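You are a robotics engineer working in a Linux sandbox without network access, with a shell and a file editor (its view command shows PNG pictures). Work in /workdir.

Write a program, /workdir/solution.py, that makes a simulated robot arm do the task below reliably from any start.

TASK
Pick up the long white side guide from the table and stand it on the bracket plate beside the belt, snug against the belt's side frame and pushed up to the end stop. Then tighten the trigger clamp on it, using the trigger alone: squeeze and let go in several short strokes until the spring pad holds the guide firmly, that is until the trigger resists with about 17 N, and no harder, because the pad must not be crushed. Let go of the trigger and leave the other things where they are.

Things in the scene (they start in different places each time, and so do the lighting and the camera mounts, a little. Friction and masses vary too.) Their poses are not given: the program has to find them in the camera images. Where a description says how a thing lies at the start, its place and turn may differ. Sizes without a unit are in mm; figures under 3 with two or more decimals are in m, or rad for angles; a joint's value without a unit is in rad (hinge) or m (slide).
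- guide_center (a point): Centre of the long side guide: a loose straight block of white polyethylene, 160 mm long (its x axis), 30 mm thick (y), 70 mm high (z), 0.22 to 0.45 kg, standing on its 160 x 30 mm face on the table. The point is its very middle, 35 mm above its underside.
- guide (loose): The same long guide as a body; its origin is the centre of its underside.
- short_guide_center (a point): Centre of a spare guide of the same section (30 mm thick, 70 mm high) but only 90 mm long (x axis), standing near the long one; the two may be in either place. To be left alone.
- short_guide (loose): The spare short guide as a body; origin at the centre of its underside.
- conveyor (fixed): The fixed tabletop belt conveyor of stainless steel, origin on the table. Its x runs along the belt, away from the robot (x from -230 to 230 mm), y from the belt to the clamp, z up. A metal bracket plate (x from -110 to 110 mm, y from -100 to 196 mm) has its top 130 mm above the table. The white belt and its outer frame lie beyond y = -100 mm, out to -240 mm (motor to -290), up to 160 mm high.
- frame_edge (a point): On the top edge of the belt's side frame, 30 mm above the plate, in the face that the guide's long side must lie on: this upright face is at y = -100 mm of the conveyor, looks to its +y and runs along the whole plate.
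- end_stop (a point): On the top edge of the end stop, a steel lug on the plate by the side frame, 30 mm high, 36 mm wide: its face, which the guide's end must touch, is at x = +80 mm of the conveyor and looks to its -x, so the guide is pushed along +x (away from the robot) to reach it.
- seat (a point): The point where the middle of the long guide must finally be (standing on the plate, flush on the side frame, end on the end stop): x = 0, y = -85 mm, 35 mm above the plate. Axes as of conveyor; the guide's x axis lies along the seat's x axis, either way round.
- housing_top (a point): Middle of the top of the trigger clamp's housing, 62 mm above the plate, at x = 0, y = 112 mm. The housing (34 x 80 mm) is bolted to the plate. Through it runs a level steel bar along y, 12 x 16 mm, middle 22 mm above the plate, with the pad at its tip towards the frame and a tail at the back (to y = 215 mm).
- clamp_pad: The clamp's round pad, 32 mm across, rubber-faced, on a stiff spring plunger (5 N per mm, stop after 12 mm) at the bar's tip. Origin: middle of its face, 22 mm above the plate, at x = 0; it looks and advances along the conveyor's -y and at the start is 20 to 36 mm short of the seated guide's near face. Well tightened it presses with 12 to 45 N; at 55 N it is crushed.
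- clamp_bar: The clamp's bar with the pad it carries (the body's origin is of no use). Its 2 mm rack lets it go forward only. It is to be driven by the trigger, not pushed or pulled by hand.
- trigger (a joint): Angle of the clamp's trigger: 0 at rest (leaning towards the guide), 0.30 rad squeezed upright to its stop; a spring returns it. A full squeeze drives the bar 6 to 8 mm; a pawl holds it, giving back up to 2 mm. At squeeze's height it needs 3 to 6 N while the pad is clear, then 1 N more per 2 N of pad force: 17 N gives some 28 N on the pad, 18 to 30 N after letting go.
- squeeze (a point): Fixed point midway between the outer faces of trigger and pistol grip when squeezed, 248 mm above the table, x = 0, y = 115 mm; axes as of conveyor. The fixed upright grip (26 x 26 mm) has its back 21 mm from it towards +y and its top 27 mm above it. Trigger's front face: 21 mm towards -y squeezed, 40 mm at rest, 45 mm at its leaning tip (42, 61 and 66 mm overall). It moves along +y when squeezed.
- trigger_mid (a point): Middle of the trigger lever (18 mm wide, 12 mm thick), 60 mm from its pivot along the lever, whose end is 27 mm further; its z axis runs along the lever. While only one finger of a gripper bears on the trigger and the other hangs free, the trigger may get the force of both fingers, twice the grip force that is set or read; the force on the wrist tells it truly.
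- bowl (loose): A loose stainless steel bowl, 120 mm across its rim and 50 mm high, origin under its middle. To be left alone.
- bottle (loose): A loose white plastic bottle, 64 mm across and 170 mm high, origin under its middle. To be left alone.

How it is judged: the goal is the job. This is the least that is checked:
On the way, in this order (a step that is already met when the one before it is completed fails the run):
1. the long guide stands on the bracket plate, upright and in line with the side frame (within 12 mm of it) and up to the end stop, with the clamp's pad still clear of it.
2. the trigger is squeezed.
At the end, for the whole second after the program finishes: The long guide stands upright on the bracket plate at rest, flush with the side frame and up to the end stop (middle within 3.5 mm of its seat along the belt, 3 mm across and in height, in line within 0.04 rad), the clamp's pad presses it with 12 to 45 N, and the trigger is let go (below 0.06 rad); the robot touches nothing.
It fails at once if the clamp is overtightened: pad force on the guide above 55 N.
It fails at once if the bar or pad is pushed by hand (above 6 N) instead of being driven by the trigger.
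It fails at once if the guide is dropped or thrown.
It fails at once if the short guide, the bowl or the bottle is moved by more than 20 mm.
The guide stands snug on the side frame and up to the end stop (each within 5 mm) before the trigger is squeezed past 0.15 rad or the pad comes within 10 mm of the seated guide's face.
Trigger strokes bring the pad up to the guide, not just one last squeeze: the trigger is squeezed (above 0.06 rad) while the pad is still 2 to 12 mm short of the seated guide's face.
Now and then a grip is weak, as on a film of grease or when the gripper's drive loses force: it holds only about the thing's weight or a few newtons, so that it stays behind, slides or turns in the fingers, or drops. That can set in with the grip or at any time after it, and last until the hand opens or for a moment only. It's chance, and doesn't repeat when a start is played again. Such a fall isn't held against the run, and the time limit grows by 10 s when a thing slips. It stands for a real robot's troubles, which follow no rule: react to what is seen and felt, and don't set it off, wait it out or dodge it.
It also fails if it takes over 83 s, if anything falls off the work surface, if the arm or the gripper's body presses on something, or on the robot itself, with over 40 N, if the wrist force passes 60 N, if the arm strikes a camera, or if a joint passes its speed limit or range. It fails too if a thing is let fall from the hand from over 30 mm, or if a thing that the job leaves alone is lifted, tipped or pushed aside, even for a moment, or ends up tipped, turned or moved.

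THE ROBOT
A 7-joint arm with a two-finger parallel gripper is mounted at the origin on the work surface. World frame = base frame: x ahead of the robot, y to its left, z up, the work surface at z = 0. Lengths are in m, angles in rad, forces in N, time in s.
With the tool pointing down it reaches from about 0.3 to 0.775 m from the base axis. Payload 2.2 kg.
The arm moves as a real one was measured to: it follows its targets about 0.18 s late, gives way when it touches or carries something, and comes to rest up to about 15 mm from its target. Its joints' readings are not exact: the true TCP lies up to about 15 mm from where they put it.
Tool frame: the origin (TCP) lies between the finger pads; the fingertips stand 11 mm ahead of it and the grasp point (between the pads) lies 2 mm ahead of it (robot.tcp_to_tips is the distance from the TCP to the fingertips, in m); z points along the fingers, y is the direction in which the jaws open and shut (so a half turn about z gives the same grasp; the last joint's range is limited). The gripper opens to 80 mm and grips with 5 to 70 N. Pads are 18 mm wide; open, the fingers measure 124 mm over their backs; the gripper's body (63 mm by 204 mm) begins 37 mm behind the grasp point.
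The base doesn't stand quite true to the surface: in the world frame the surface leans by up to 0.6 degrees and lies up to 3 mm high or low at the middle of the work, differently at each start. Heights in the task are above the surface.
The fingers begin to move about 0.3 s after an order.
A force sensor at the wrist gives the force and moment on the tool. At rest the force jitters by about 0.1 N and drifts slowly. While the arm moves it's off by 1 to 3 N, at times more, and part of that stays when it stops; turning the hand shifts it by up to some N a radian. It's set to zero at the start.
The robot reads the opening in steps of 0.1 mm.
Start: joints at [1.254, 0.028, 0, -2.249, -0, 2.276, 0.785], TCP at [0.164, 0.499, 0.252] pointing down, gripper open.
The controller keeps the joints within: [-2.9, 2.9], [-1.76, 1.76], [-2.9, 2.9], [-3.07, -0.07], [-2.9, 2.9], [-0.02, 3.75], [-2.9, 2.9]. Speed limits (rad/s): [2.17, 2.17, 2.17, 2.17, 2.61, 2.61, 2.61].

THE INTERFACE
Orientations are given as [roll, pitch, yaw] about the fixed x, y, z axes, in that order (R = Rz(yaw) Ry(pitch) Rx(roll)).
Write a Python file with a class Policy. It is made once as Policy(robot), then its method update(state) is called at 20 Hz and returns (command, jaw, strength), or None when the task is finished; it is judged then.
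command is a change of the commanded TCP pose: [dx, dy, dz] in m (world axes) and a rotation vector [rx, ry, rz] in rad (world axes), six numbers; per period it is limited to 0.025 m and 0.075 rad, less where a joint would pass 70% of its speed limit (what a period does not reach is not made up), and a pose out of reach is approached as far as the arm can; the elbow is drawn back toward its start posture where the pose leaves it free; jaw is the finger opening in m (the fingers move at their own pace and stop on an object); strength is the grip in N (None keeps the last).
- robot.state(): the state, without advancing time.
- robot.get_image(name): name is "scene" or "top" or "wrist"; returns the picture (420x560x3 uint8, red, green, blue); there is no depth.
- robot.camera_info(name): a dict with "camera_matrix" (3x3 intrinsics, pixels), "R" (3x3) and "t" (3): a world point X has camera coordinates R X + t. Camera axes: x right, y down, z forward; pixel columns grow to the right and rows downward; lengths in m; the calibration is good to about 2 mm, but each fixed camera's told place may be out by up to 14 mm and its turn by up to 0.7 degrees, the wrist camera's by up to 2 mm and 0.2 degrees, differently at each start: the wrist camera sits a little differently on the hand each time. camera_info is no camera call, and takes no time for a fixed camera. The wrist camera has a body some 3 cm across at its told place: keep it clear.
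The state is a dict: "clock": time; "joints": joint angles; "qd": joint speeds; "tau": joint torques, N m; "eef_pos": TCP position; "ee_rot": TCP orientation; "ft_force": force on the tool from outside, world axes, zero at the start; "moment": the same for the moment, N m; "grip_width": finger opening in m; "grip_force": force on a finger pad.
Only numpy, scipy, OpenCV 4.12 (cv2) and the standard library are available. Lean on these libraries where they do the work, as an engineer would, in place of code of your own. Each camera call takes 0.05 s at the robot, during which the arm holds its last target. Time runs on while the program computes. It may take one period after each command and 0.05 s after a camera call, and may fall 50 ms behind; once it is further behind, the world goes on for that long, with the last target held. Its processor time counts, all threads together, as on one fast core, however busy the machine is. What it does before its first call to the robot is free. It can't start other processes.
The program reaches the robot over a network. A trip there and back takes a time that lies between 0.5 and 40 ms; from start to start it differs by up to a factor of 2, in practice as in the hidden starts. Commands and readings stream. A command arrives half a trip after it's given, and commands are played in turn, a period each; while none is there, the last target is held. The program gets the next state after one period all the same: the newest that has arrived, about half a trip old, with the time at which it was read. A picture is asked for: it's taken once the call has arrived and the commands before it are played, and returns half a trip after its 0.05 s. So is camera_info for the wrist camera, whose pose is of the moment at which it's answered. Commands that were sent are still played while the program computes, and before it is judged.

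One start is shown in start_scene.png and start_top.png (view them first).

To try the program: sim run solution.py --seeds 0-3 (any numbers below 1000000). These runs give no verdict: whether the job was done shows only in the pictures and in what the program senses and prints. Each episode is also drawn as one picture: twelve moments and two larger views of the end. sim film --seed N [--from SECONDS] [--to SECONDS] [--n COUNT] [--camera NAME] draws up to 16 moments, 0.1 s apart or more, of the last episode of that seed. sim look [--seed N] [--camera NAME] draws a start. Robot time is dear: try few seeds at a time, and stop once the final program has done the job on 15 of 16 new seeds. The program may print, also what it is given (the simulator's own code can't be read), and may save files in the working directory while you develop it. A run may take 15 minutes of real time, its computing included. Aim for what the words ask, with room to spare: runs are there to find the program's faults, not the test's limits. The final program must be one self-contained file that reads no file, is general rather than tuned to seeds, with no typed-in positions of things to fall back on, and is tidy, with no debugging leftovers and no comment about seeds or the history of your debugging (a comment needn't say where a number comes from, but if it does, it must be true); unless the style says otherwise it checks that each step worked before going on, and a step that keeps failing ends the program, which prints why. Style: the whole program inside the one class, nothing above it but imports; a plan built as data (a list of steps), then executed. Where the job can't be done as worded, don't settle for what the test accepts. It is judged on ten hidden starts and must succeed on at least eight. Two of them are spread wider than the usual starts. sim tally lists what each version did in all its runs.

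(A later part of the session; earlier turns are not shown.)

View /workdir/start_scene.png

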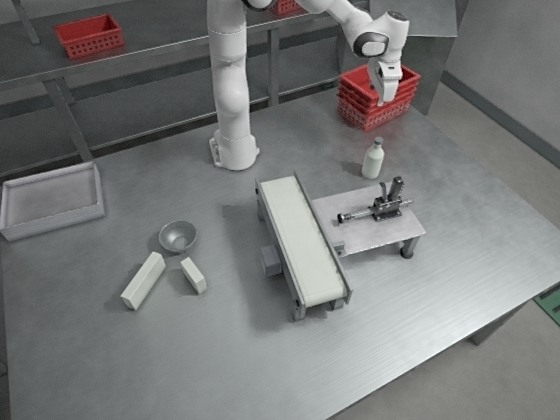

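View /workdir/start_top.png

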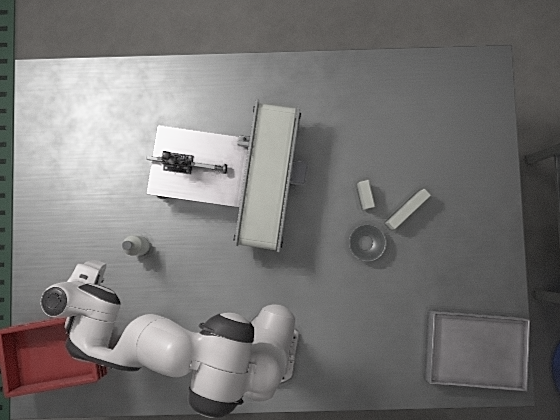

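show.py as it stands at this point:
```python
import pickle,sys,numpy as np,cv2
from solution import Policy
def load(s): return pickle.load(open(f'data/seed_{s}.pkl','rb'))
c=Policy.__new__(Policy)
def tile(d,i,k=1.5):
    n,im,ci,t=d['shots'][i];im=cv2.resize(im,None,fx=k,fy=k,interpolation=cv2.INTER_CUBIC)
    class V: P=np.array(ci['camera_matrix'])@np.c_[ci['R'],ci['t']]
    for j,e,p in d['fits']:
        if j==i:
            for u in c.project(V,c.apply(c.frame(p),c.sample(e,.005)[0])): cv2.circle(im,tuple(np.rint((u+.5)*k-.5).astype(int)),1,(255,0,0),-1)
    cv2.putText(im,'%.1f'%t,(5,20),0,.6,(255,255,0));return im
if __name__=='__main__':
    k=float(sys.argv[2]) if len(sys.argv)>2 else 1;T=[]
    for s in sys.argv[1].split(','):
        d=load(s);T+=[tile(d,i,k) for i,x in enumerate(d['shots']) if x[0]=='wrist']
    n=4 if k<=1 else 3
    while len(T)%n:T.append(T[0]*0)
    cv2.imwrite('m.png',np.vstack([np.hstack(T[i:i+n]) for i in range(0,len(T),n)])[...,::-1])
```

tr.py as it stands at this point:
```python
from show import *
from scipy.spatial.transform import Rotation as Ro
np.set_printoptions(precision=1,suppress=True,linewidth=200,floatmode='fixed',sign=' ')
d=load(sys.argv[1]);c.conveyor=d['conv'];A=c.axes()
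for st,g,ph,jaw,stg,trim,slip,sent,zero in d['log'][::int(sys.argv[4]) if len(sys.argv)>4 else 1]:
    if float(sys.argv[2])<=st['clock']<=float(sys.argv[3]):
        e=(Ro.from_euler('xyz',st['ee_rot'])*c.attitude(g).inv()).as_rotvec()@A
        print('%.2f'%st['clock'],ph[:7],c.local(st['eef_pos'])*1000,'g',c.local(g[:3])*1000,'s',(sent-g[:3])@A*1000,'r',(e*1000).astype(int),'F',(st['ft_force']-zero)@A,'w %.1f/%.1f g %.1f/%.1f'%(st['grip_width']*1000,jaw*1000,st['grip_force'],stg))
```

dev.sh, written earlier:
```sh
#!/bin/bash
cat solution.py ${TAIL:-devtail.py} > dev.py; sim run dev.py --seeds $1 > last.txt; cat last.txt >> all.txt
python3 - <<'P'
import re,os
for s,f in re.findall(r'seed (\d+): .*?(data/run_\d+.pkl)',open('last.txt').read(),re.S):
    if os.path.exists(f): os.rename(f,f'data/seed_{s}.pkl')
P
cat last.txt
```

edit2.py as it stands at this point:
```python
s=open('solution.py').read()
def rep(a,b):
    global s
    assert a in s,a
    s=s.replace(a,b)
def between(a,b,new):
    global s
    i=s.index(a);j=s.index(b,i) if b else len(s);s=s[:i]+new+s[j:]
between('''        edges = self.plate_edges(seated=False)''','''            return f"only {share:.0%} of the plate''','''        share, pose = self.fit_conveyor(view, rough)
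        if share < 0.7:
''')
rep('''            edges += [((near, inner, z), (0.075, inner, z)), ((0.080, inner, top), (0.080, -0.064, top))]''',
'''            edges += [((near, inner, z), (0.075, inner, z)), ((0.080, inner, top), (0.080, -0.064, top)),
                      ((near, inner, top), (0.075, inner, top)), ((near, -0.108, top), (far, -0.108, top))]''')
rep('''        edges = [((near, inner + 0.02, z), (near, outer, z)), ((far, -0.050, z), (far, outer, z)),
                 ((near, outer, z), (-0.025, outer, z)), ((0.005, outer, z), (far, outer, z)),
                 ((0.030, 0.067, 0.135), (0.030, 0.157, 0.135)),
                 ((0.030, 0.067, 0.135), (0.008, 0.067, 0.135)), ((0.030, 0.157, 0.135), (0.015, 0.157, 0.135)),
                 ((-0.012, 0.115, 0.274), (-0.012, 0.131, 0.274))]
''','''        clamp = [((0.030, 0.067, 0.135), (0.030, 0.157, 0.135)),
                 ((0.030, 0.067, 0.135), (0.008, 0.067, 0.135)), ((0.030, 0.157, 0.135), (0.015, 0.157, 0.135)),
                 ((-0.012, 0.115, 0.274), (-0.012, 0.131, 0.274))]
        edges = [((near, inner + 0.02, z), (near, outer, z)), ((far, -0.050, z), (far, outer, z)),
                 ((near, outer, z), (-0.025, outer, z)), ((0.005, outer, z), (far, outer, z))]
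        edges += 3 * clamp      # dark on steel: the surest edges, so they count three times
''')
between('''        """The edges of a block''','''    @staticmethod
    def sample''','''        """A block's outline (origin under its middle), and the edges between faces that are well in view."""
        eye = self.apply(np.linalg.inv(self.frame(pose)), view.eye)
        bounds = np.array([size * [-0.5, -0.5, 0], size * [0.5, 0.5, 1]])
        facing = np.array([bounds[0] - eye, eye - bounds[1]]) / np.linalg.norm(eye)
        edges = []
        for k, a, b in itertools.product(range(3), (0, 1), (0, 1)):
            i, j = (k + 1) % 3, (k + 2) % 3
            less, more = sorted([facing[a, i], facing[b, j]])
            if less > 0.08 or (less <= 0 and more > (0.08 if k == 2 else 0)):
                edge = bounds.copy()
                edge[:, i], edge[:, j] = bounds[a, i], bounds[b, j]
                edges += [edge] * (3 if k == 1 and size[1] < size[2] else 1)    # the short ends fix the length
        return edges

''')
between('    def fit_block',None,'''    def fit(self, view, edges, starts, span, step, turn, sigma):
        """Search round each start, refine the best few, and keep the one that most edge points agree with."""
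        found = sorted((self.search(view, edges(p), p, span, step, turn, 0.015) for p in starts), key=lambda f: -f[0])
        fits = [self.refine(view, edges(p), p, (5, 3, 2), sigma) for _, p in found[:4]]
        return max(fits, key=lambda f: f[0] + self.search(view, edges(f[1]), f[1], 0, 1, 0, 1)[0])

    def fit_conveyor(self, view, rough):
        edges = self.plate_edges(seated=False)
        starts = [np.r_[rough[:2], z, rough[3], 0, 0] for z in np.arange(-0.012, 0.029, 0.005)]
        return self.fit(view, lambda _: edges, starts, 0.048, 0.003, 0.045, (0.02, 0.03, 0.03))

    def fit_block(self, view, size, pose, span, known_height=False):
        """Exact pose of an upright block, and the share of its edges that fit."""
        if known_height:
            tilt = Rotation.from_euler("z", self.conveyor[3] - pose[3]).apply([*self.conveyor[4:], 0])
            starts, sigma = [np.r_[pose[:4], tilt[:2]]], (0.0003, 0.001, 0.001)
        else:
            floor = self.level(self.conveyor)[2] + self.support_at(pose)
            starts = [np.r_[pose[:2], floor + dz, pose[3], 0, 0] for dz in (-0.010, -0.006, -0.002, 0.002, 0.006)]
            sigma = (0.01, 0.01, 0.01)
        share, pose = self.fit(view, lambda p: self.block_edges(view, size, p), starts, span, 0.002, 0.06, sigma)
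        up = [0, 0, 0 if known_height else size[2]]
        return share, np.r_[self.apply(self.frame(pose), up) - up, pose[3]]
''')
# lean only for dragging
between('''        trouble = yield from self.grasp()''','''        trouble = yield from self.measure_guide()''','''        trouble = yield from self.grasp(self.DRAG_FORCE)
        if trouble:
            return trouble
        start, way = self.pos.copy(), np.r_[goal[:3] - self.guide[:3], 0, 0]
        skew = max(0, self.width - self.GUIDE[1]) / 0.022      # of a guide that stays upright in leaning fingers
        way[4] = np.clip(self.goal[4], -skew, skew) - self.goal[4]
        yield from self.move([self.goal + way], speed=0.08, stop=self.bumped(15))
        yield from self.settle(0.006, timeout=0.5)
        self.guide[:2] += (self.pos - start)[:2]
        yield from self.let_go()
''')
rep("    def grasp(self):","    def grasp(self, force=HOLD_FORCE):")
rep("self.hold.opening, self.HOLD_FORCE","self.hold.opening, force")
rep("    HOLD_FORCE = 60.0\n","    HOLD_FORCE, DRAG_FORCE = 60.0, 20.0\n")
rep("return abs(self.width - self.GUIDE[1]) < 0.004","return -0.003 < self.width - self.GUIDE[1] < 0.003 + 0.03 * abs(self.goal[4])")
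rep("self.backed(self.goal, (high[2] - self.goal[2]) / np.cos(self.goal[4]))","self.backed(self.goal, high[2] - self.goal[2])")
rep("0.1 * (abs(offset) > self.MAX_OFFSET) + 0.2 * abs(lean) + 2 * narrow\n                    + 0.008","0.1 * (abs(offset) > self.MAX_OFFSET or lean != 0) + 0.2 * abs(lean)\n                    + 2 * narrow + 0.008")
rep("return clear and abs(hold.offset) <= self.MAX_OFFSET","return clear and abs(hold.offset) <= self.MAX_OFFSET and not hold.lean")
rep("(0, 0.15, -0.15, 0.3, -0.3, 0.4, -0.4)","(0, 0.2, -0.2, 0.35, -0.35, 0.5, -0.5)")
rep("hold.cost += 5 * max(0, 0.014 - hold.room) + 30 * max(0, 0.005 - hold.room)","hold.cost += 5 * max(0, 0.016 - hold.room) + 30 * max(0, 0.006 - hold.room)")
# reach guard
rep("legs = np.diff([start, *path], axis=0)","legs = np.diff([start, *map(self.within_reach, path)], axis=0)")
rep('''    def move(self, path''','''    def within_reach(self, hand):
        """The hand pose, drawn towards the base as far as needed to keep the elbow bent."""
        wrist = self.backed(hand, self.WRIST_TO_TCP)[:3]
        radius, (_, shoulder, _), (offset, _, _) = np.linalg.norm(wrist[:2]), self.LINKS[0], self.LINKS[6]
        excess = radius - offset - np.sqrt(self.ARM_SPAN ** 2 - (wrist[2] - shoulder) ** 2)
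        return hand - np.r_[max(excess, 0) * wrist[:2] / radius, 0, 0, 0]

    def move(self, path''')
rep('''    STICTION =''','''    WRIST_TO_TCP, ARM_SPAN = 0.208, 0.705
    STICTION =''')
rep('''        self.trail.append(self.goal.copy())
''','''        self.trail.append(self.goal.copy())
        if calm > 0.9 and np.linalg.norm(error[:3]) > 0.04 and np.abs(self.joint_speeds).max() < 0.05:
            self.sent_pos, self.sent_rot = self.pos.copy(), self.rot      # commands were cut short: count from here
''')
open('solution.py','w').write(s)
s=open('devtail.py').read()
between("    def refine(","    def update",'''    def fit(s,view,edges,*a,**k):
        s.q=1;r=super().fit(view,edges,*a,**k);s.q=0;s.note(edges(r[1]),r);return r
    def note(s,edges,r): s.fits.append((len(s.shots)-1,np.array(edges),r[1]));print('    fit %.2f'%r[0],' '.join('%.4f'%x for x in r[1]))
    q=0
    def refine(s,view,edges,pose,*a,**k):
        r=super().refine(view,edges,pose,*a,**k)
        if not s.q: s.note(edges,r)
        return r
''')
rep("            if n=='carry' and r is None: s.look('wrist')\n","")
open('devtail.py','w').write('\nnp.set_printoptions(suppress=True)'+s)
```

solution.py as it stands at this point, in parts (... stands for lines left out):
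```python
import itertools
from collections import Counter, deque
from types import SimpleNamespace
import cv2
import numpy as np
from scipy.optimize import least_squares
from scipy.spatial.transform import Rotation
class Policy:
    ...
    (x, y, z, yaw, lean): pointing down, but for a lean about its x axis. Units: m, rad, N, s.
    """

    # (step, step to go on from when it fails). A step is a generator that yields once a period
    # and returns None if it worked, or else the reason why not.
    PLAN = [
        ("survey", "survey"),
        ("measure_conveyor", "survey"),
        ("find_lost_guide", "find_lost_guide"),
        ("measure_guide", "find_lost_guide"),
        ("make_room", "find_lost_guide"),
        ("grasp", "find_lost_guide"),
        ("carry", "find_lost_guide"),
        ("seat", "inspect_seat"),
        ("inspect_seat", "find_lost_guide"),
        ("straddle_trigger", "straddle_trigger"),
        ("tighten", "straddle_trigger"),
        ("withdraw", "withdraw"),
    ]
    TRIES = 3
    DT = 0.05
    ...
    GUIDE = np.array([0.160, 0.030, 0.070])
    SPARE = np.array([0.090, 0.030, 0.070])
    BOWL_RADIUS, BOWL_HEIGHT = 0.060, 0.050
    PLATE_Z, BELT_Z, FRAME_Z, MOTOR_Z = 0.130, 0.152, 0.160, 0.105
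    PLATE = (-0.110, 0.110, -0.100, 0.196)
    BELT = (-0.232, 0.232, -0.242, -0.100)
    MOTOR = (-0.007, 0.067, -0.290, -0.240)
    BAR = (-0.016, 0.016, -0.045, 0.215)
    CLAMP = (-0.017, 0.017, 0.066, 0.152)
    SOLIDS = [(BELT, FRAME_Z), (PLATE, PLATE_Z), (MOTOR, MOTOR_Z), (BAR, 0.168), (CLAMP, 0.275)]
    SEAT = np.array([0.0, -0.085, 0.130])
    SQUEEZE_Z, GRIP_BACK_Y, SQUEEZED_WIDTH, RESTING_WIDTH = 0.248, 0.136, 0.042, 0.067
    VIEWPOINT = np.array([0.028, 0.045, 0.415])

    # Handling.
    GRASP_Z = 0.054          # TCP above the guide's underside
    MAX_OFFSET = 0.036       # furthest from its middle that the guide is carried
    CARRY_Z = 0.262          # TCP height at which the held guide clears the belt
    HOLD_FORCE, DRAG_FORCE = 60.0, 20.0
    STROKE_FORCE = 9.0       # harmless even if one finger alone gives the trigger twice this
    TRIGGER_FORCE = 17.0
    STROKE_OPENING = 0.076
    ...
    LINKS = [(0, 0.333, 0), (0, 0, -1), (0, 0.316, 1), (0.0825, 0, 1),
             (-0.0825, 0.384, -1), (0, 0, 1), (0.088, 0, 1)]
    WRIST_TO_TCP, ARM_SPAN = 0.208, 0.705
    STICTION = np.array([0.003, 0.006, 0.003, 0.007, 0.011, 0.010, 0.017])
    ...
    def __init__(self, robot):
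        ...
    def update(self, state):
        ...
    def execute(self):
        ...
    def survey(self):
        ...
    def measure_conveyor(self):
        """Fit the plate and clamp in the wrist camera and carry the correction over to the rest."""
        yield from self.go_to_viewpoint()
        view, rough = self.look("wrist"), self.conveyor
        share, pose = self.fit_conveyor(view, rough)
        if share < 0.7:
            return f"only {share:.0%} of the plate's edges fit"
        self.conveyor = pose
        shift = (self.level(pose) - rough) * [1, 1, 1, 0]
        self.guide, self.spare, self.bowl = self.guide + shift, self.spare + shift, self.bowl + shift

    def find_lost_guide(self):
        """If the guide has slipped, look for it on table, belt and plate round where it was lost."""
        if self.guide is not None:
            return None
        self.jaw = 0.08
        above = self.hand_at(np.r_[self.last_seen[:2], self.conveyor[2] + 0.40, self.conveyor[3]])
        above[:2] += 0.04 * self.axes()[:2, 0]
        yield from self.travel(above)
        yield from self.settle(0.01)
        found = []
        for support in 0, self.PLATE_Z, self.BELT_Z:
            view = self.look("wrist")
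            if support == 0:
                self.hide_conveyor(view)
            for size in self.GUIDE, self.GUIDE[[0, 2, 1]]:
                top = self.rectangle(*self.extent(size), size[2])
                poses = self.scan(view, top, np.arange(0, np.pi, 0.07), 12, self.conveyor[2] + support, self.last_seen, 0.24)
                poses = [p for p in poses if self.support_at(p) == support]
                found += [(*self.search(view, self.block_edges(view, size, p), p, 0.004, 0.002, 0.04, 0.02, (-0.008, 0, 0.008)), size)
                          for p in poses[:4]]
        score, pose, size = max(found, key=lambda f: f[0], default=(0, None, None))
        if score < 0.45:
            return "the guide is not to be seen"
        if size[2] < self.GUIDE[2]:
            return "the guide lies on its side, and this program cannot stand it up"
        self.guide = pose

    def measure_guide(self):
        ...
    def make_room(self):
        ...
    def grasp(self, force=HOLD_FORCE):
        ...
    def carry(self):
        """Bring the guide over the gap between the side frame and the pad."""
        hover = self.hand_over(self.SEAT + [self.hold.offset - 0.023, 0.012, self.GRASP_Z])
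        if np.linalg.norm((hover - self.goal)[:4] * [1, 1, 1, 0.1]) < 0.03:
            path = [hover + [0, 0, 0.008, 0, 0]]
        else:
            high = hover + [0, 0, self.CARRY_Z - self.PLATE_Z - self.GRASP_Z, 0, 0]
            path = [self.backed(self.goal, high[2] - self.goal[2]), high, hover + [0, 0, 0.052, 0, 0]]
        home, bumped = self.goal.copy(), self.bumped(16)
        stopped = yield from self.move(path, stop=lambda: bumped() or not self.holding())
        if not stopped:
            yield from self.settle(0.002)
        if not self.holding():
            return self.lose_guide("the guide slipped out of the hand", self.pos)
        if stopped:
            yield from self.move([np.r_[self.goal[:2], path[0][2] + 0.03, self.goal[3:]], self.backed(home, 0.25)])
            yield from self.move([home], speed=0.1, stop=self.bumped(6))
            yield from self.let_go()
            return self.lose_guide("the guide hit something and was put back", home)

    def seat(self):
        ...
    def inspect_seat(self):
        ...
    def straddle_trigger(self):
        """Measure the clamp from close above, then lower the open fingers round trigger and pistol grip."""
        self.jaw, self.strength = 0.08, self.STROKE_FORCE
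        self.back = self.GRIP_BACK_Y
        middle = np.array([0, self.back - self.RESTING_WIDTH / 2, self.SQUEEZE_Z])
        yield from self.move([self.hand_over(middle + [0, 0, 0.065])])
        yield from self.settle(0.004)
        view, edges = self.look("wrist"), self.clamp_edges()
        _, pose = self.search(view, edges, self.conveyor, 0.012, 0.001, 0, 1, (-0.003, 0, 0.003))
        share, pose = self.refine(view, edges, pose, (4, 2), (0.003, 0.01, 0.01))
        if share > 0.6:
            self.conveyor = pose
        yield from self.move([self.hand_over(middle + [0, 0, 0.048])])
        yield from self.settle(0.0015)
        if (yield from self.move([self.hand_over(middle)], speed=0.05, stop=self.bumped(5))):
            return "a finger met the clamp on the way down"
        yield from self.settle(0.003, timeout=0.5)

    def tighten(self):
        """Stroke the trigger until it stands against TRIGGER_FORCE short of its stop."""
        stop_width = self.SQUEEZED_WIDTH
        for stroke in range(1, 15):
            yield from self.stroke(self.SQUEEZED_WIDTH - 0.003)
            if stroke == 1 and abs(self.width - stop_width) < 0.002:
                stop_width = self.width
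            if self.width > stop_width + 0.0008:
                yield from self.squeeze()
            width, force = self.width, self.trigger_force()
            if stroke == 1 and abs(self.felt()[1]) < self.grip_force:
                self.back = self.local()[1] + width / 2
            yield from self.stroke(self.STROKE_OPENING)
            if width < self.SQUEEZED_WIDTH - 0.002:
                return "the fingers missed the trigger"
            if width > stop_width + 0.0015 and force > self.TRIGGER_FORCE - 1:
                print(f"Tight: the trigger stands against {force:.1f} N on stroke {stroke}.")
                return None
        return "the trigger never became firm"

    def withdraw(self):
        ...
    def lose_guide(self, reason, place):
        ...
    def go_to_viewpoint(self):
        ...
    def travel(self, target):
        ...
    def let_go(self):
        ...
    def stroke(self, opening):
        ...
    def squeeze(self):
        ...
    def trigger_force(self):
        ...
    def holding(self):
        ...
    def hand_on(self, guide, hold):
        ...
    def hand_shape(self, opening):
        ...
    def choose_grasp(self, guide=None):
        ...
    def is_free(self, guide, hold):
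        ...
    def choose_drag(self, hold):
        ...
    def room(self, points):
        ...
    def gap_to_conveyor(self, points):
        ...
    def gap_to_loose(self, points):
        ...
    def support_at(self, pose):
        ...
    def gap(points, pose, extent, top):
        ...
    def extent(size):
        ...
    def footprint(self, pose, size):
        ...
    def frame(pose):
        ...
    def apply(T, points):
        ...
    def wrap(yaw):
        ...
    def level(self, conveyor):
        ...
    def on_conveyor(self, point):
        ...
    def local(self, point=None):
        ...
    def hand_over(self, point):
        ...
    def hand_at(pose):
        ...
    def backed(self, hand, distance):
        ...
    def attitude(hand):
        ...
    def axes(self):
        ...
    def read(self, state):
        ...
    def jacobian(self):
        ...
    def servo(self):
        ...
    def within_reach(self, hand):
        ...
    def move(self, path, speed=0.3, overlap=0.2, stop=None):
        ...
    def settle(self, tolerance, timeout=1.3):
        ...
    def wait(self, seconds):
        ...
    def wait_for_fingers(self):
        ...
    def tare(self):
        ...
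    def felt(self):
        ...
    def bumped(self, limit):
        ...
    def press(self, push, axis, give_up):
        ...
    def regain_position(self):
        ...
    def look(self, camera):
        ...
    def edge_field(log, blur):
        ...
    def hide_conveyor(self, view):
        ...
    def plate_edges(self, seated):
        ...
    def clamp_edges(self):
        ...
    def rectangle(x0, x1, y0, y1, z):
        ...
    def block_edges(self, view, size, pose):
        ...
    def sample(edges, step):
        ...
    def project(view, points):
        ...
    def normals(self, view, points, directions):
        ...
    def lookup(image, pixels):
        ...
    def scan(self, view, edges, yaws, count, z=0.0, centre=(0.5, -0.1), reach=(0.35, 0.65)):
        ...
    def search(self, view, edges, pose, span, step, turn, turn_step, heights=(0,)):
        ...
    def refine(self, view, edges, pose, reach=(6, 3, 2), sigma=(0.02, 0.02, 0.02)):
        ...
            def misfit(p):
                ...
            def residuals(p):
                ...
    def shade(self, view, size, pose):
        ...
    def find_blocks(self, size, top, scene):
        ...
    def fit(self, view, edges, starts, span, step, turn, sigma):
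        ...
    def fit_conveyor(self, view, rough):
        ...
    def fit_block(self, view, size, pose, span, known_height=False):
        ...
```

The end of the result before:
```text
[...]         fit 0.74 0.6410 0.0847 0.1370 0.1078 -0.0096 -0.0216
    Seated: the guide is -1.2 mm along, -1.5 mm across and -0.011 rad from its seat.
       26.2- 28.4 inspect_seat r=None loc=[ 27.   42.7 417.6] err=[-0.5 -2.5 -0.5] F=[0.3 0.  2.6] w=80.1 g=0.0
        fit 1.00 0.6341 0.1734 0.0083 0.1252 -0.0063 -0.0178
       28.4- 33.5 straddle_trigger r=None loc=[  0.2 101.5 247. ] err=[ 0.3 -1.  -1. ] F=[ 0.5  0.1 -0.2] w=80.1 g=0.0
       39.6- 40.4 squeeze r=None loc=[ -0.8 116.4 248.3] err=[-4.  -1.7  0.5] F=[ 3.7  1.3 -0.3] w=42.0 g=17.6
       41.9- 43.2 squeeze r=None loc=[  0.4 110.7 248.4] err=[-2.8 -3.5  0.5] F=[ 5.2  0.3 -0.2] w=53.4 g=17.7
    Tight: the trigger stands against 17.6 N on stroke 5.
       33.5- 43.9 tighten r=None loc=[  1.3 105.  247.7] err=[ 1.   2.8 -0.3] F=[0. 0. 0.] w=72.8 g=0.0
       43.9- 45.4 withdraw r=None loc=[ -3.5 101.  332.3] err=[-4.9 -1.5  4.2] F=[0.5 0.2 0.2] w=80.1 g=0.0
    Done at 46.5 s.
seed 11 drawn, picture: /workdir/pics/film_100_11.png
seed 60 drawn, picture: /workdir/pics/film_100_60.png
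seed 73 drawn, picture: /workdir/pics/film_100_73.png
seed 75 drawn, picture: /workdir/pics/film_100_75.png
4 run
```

```bash
cd /workdir; cat > edit4.py <<'E'
exec(open('edit2.py').read().split("between('''        edges")[0])
rep("- 0.023, 0.012,","- 0.023, 0.013,")
rep("0.248, 0.136, 0.042, 0.067","0.248, 0.136, 0.042, 0.066")
between("        yield from self.move([self.hand_over(middle + [0, 0, 0.048])])","    def tighten",'''        for shift in 0.001, 0.005, -0.003:
            yield from self.move([self.backed(self.goal, 0.005), self.hand_over(middle + [0, shift, 0.048])])
            yield from self.settle(0.002)
            if not (yield from self.move([self.hand_over(middle + [0, shift, 0])], speed=0.05, stop=self.bumped(5))):
                self.back += shift
                yield from self.settle(0.003, timeout=0.5)
                return None
        return "a finger keeps meeting the clamp on the way down"

''')
rep("[self.backed(self.goal, 0.005), self.hand_over(middle + [0, shift, 0.048])]","[self.hand_over(middle + [0, shift, 0.048])]")
open('solution.py','w').write(s)
E
python3 edit4.py; cat > brief.sh <<'E'
grep -E "^seed .*(ran|fail|s\))|peaks|^    [0-9.]+ s,|Seated|Tight|Done|Giving|Error|Trace" last.txt | cut -c1-170
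echo; awk '/^seed .*:/{printf "\n%s ",$2} /fit /{printf "%s ",$2} /press r=/{match($0,/loc=\[[^]]*\]/); p=substr($0,RSTART+4,RLENGTH-4)} / seat r=/{printf "%s ",p} /squeeze/{match($0,/w=[0-9.]*/); printf "%s ",substr($0,RSTART,RLENGTH)}' last.txt
E
./dev.sh 100-111 >/dev/null; bash brief.sh
```

```text
seed 100: ran (47.48 s, 1.56 s of it while the program computed)
  peaks (forces smoothed over 0.04 s; joint_speed as a share of its limit): {'wrist_N': 10.1, 'joint_speed': 0.55}
    Seated: the guide is -1.2 mm along, -0.0 mm across and 0.007 rad from its seat.
    Tight: the trigger stands against 17.5 N on stroke 5.
    Done at 46.0 s.
seed 101: ran (50.28 s, 1.83 s of it while the program computed)
  peaks (forces smoothed over 0.04 s; joint_speed as a share of its limit): {'wrist_N': 9.34, 'joint_speed': 0.29}
    Seated: the guide is -1.3 mm along, -2.2 mm across and -0.007 rad from its seat.
    Tight: the trigger stands against 17.6 N on stroke 7.
    Done at 48.8 s.
seed 102: ran (47.27 s, 1.72 s of it while the program computed)
  peaks (forces smoothed over 0.04 s; joint_speed as a share of its limit): {'wrist_N': 9.9, 'joint_speed': 0.39}
    Seated: the guide is -0.9 mm along, 0.1 mm across and -0.018 rad from its seat.
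    Tight: the trigger stands against 17.3 N on stroke 5.
    Done at 45.9 s.
seed 103: ran (44.7 s, 1.65 s of it while the program computed)
  peaks (forces smoothed over 0.04 s; joint_speed as a share of its limit): {'wrist_N': 9.14, 'joint_speed': 0.29}
    Seated: the guide is -1.5 mm along, -0.4 mm across and -0.002 rad from its seat.
    Tight: the trigger stands against 17.3 N on stroke 5.
    Done at 43.3 s.
seed 104: ran (52.17 s, 1.82 s of it while the program computed)
  peaks (forces smoothed over 0.04 s; joint_speed as a share of its limit): {'wrist_N': 11.3, 'joint_speed': 0.43}
    Seated: the guide is -1.2 mm along, 1.4 mm across and -0.013 rad from its seat.
    Tight: the trigger stands against 17.5 N on stroke 7.
    Done at 50.7 s.
seed 105: ran (51.77 s, 1.78 s of it while the program computed)
  peaks (forces smoothed over 0.04 s; joint_speed as a share of its limit): {'wrist_N': 10.7, 'joint_speed': 0.47}
    Seated: the guide is -0.8 mm along, -0.2 mm across and 0.001 rad from its seat.
    Tight: the trigger stands against 17.6 N on stroke 7.
    Done at 50.3 s.
seed 106: ran (44.44 s, 1.75 s of it while the program computed)
  peaks (forces smoothed over 0.04 s; joint_speed as a share of its limit): {'wrist_N': 8.91, 'joint_speed': 0.37}
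    Seated: the guide is -1.8 mm along, -1.2 mm across and -0.004 rad from its seat.
    Tight: the trigger stands against 17.6 N on stroke 5.
    Done at 43.0 s.
seed 107: ran (45.64 s, 2.38 s of it while the program computed)
  peaks (forces smoothed over 0.04 s; joint_speed as a share of its limit): {'wrist_N': 9.43, 'joint_speed': 0.35}
    Seated: the guide is -1.1 mm along, -1.7 mm across and 0.004 rad from its seat.
    Tight: the trigger stands against 17.4 N on stroke 6.
    Done at 44.2 s.
seed 108: ran (48.28 s, 1.82 s of it while the program computed)
  peaks (forces smoothed over 0.04 s; joint_speed as a share of its limit): {'wrist_N': 10.35, 'joint_speed': 0.39}
    Seated: the guide is -1.1 mm along, 0.6 mm across and -0.006 rad from its seat.
    Tight: the trigger stands against 17.5 N on stroke 7.
    Done at 46.9 s.
seed 109: ran (49.28 s, 1.74 s of it while the program computed)
  peaks (forces smoothed over 0.04 s; joint_speed as a share of its limit): {'wrist_N': 10.29, 'joint_speed': 0.61}
    Seated: the guide is -1.1 mm along, -0.2 mm across and 0.011 rad from its seat.
    Tight: the trigger stands against 17.5 N on stroke 6.
    Done at 47.9 s.
seed 110: ran (48.34 s, 1.84 s of it while the program computed)
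  peaks (forces smoothed over 0.04 s; joint_speed as a share of its limit): {'wrist_N': 9.59, 'joint_speed': 0.33}
    Seated: the guide is -0.9 mm along, -1.9 mm across and -0.011 rad from its seat.
    Tight: the trigger stands against 17.5 N on stroke 7.
    Done at 47.0 s.
seed 111: ran (45.93 s, 1.79 s of it while the program computed)
  peaks (forces smoothed over 0.04 s; joint_speed as a share of its limit): {'wrist_N': 9.06, 'joint_speed': 0.57}
    Seated: the guide is -1.5 mm along, -2.0 mm across and -0.001 rad from its seat.
    Tight: the trigger stands against 17.4 N on stroke 5.
    Done at 44.5 s.


100: 0.93 1.00 [ -6.5 -82.1 188.2] 0.97 0.72 1.00 w=41.7 w=51.7 
101: 0.96 0.89 0.90 [ -9.3 -80.9 183.5] 0.92 0.93 0.96 w=43.1 w=51.5 
102: 0.99 0.99 [ -8.2 -80.1 183.5] 0.97 0.76 0.96 w=44.5 
103: 0.84 0.98 [ -5.6 -79.9 178.3] 0.91 0.87 1.00 w=41.7 w=48.8 
104: 0.95 1.00 [ -4.5 -81.9 179. ] 0.97 0.80 1.00 w=42.0 w=56.8 
105: 0.90 0.98 0.77 [ -8.8 -78.7 184.1] 0.97 0.73 0.98 w=42.9 w=51.7 
106: 0.98 0.90 [ -6.2 -81.3 179.8] 0.97 0.90 0.99 w=41.7 w=51.7 
107: 0.90 0.99 0.77 [ -8.2 -80.5 178.9] 0.98 0.90 0.91 w=41.7 w=49.0 
108: 0.93 1.00 [ -7.3 -80.  181.9] 0.97 0.74 0.99 w=41.6 w=54.2 
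109: 0.96 0.92 [ -7.2 -79.1 186. ] 0.97 0.75 0.98 w=42.3 w=53.7 
110: 0.96 1.00 [ 24.7 -82.4 180.8] 0.98 0.76 1.00 w=42.0 w=51.8 
111: 0.93 0.95 0.75 [ -7.6 -80.4 185.3] 0.96 0.67 0.92 w=44.0 
100 
101 
102 
103 
104 
105 
106 
107 
108 
109 
110 
111
```

```bash
cd /workdir; cat > fin.py <<'E'
# end pictures: rectified pad strip and stop corner; fixed-camera check of the things left alone
from show import *
T=[]
for s in sys.argv[1:]:
    d=load(s);n,im,ci,t=d['shots'][-1];P=np.array(ci['camera_matrix'])@np.c_[ci['R'],ci['t']];res=.00018
    def r(x1,y1,w,h):
        H=P@c.frame(d['conv'])@np.array([[0,-res,x1],[-res,0,y1],[0,0,.157],[0,0,1]])
        a=cv2.warpPerspective(im,H,(w,h),flags=cv2.INTER_CUBIC|cv2.WARP_INVERSE_MAP);return (255*(a/max(1,np.percentile(a,99))).clip(0,1)**.8).astype(np.uint8)
    a=np.vstack([r(.095,-.02,520,160),r(.018,-.02,520,190)]);cv2.putText(a,s,(5,20),0,.7,(255,0,0),2);a[-4:-1,10:10+int(.005/res)]=(255,0,0);T.append(a)
while len(T)%4:T.append(T[0]*0)
cv2.imwrite('m.png',np.vstack([np.hstack(T[i:i+4]) for i in range(0,len(T),4)])[...,::-1])
E
python3 fin.py $(seq 100 111) 11 60 73 75; ls pics | tail -30
```

View /workdir/m.png

```text
film_112_110.png
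film_112_111.png
film_3_1.png
film_3_2.png
film_3_3.png
film_86_1.png
film_86_12.png
film_86_18.png
film_88_1.png
film_88_3.png
film_92_1.png
film_92_12.png
film_92_18.png
film_92_2.png
film_96_0.png
film_96_11.png
film_96_60.png
film_96_73.png
look_1.png
look_10.png
look_11.png
look_2.png
look_3.png
look_4.png
look_5.png
look_6.png
look_7.png
look_8.png
look_9.png
part_0_60.png
```

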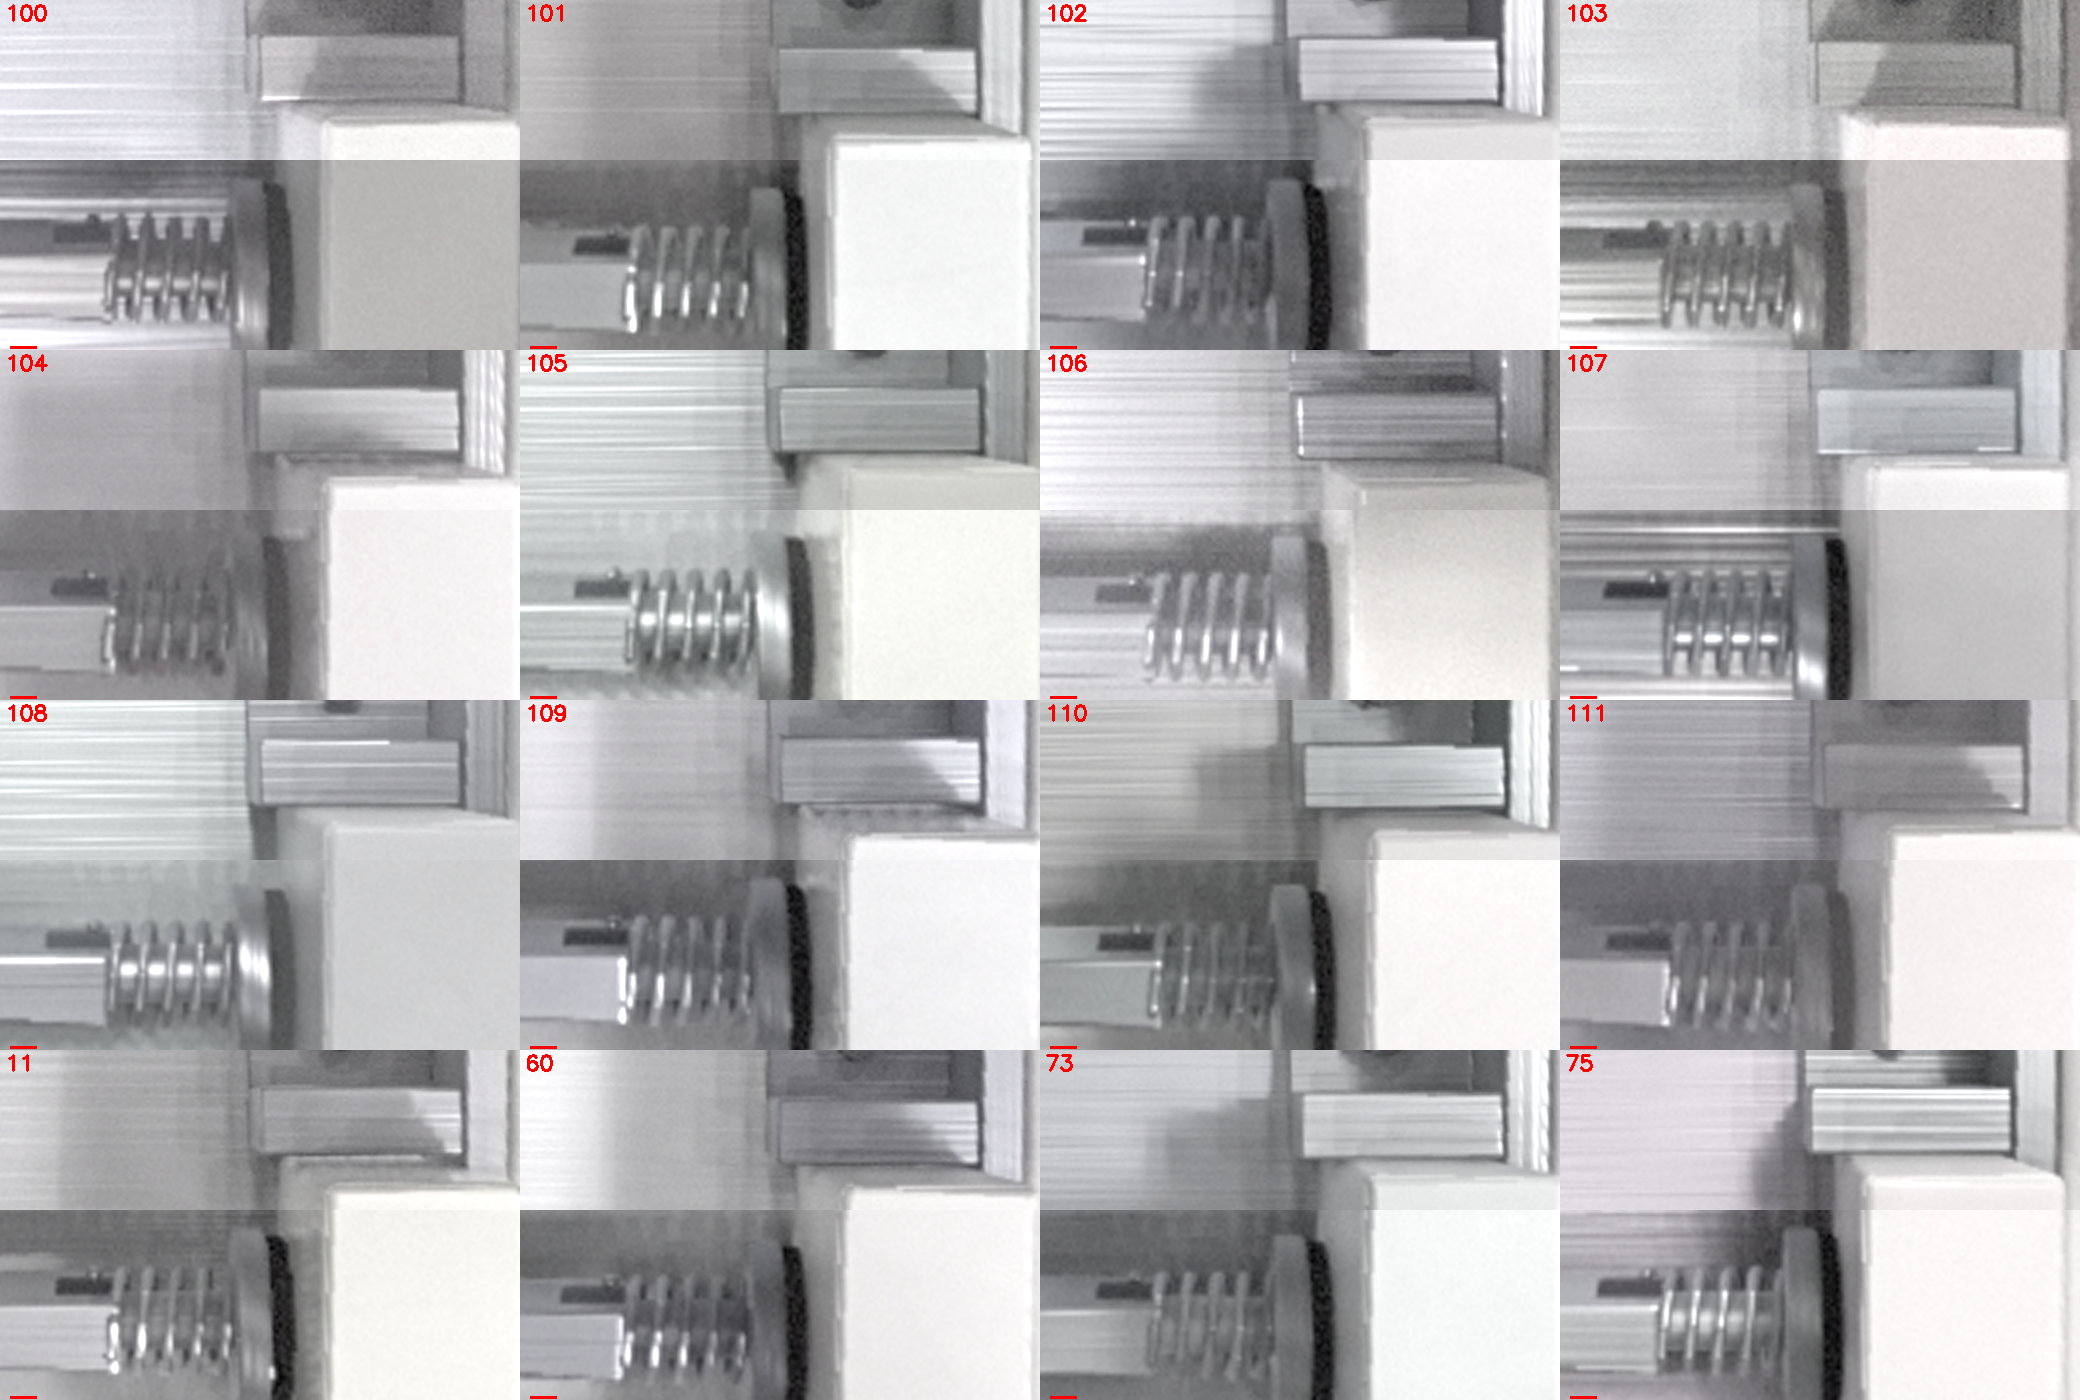

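```bash
cd /workdir; python3 tr.py 73 22.3 23.2 | cut -c1-40,95-; python3 - <<'E'
from show import *
d=load(11)
print([(round(l[0]['clock'],2),round(l[0]['grip_force'],1)) for l in d['log'] if 12.2<l[0]['clock']<21 and l[0]['grip_force']<55])
E
cat > edit5.py <<'E'
exec(open('edit2.py').read().split("between('''        edges")[0])
rep('("measure_conveyor", "survey")','("measure_conveyor", "measure_conveyor")')
between('        view, rough = self.look("wrist"), self.conveyor','    def find_lost_guide','''        rough = self.level(self.conveyor)
        share, self.conveyor = self.fit_conveyor(self.look("wrist"), rough)
        shift = (self.level(self.conveyor) - rough) * [1, 1, 1, 0]
        self.guide, self.spare, self.bowl = self.guide + shift, self.spare + shift, self.bowl + shift
        if share < 0.68:
            return f"only {share:.0%} of the plate's edges fit"

''')
open('solution.py','w').write(s)
E
python3 edit5.py
cat devtail.py > droptail.py; cat >> droptail.py <<'E'
_Dev=Policy
class Policy(_Dev):
    t0=None;dropped=False
    def update(s,st):
        r=super().update(st)
        if s.phase=='carry' and s.t0 is None:
            s.t0=s.clock;s.delay=[0.4,0.9,1.5,2.0,2.5,3.2][int(abs(s.guide[0])*1e6)%6];print('    drop planned',s.delay)
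        if r is not None and s.t0 is not None and s.delay<s.clock-s.t0<s.delay+.16:
            if not s.dropped: print('    %.1f s, injected drop at'%s.clock,np.round(s.local()*1000));s.dropped=True
            return r[0],0.0325,r[2]
        return r
E
TAIL=droptail.py ./dev.sh 120-125 >/dev/null; bash brief.sh
```

```text
22.30 grasp [-191.7 -356.2   53.1] g [-1[ 0.2  0.1  0.6] w 36.0/0.0 g 0.3/60.0
22.35 grasp [-191.8 -356.2   52.9] g [-1[-0.1  0.0  0.6] w 30.9/0.0 g 0.2/60.0
22.40 grasp [-191.7 -356.3   52.9] g [-1[-0.6  1.2  4.4] w 29.7/0.0 g 59.1/60.0
22.45 grasp [-191.7 -356.3   52.9] g [-1[-0.0  0.3  1.8] w 29.7/0.0 g 59.1/60.0
22.50 grasp [-191.7 -356.3   52.9] g [-1[-0.2  0.2  1.7] w 29.7/0.0 g 59.1/60.0
22.55 carry [-191.7 -356.3   52.9] g [-1[ 0.1 -0.1 -0.1] w 29.7/0.0 g 59.1/60.0
22.60 carry [-191.6 -356.3   52.9] g [-1[ 0.1 -0.7 -0.2] w 29.9/0.0 g 14.2/60.0
22.65 carry [-191.6 -356.3   52.8] g [-1[ 0.5 -0.3 -0.8] w 29.9/0.0 g 7.7/60.0
22.70 carry [-191.6 -356.3   52.8] g [-1[ 0.4 -0.5 -1.0] w 29.9/0.0 g 7.1/60.0
22.75 carry [-191.6 -356.3   52.8] g [-1[ 0.5 -0.6 -1.2] w 29.9/0.0 g 7.1/60.0
22.80 carry [-191.6 -356.3   52.9] g [-1[ 0.4 -0.8 -2.2] w 29.9/0.0 g 7.1/60.0
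22.85 carry [-191.6 -356.3   53.4] g [-1[-0.1 -0.8 -2.5] w 29.9/0.0 g 7.1/60.0
22.90 carry [-191.7 -356.3   55.3] g [-1[ 0.1 -1.3 -3.2] w 29.9/0.0 g 7.1/60.0
22.95 carry [-191.5 -356.4   59.3] g [-1[-0.5 -0.1 -3.9] w 29.9/0.0 g 7.1/60.0
23.00 carry [-191.3 -356.8   65.6] g [-1[-0.7 -0.4 -3.2] w 29.9/0.0 g 7.1/60.0
23.05 carry [-190.9 -357.3   74.5] g [-1[-1.0  0.5 -2.7] w 29.9/0.0 g 7.1/60.0
23.10 find_lo [-190.5 -357.9   85.6] g [F [ 1.1  0.8 -3.3] w 24.7/80.0 g 0.0/60.0
23.15 find_lo [-189.8 -358.8   98.9] g [F [ 1.7 -0.2 -0.9] w 14.7/80.0 g 0.0/60.0
23.20 find_lo [-189.2 -359.6  113.5] g [F [ 1.1  1.3 -2.1] w 5.8/80.0 g 0.0/60.0
[(12.93, 33.2)]
seed 120: ran (72.11 s, 2.71 s of it while the program computed)
  peaks (forces smoothed over 0.04 s; joint_speed as a share of its limit): {'wrist_N': 10.3, 'joint_speed': 0.31}
    16.2 s, carry: the guide slipped out of the hand
    19.3 s, measure_guide: only 54% of the guide's edges fit
    34.2 s, seat: the guide did not come to rest on the plate
    36.5 s, inspect_seat: the guide is -19.8 mm along, 7.3 mm across and -0.015 rad from its seat
    Seated: the guide is -1.6 mm along, -2.1 mm across and -0.006 rad from its seat.
    Tight: the trigger stands against 17.5 N on stroke 6.
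    Done at 70.7 s.
seed 121: ran (74.43 s, 2.27 s of it while the program computed)
  peaks (forces smoothed over 0.04 s; joint_speed as a share of its limit): {'wrist_N': 10.65, 'joint_speed': 0.41}
    16.7 s, carry: the guide slipped out of the hand
    32.6 s, seat: the guide did not come to rest on the end stop
    34.8 s, inspect_seat: the guide is -19.6 mm along, 0.6 mm across and -0.004 rad from its seat
    50.2 s, seat: the guide did not come to rest on the end stop
    Seated: the guide is -1.2 mm along, 0.1 mm across and 0.000 rad from its seat.
    Tight: the trigger stands against 17.6 N on stroke 6.
    Done at 73.0 s.
seed 122: ran (58.17 s, 2.3 s of it while the program computed)
  peaks (forces smoothed over 0.04 s; joint_speed as a share of its limit): {'wrist_N': 11.73, 'joint_speed': 0.45}
    16.8 s, carry: the guide slipped out of the hand
    Seated: the guide is -1.1 mm along, 0.3 mm across and -0.007 rad from its seat.
    Tight: the trigger stands against 17.5 N on stroke 5.
    Done at 56.7 s.
seed 123: ran (20.58 s, 2.71 s of it while the program computed)
  peaks (forces smoothed over 0.04 s; joint_speed as a share of its limit): {'wrist_N': 5.05, 'joint_speed': 0.38}
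    15.4 s, carry: the guide slipped out of the hand
    17.0 s, find_lost_guide: the guide lies on its side, and this program cannot stand it up
    17.8 s, find_lost_guide: the guide lies on its side, and this program cannot stand it up
    18.6 s, find_lost_guide: the guide lies on its side, and this program cannot stand it up
    Giving up: find_lost_guide keeps failing.
seed 124: ran (22.06 s, 2.51 s of it while the program computed)
  peaks (forces smoothed over 0.04 s; joint_speed as a share of its limit): {'wrist_N': 4.57, 'joint_speed': 0.48}
    17.0 s, carry: the guide slipped out of the hand
    18.4 s, find_lost_guide: the guide lies on its side, and this program cannot stand it up
    19.3 s, find_lost_guide: the guide lies on its side, and this program cannot stand it up
    20.1 s, find_lost_guide: the guide lies on its side, and this program cannot stand it up
    Giving up: find_lost_guide keeps failing.
seed 125: ran (21.47 s, 3.02 s of it while the program computed)
  peaks (forces smoothed over 0.04 s; joint_speed as a share of its limit): {'wrist_N': 3.93, 'joint_speed': 0.44}
    16.8 s, carry: the guide slipped out of the hand
    17.9 s, find_lost_guide: the guide lies on its side, and this program cannot stand it up
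    18.7 s, find_lost_guide: the guide lies on its side, and this program cannot stand it up
    19.6 s, find_lost_guide: the guide lies on its side, and this program cannot stand it up
    Giving up: find_lost_guide keeps failing.


120: 0.93 0.95 0.99 0.54 19.3 0.82 [-23.5 -72.  173.3] 0.97 0.87 0.96 [-24.7 -81.3 183.1] 0.98 0.79 0.98 w=41.7 w=51.5 
121: 0.91 1.00 1.00 [ 19.9 -79.8 172.9] 0.83 0.69 0.94 [  8.1 -79.3 183.2] 0.87 0.74 0.95 w=41.7 w=51.7 
122: 0.89 1.00 0.83 0.96 [ -5.8 -80.9 178.5] 0.98 0.81 0.97 w=41.6 w=48.7 
123: 0.90 1.00 
124: 0.95 0.92 0.84 
125: 0.96 0.95 0.71 
120 
121 
122 
123 
124 
125
```

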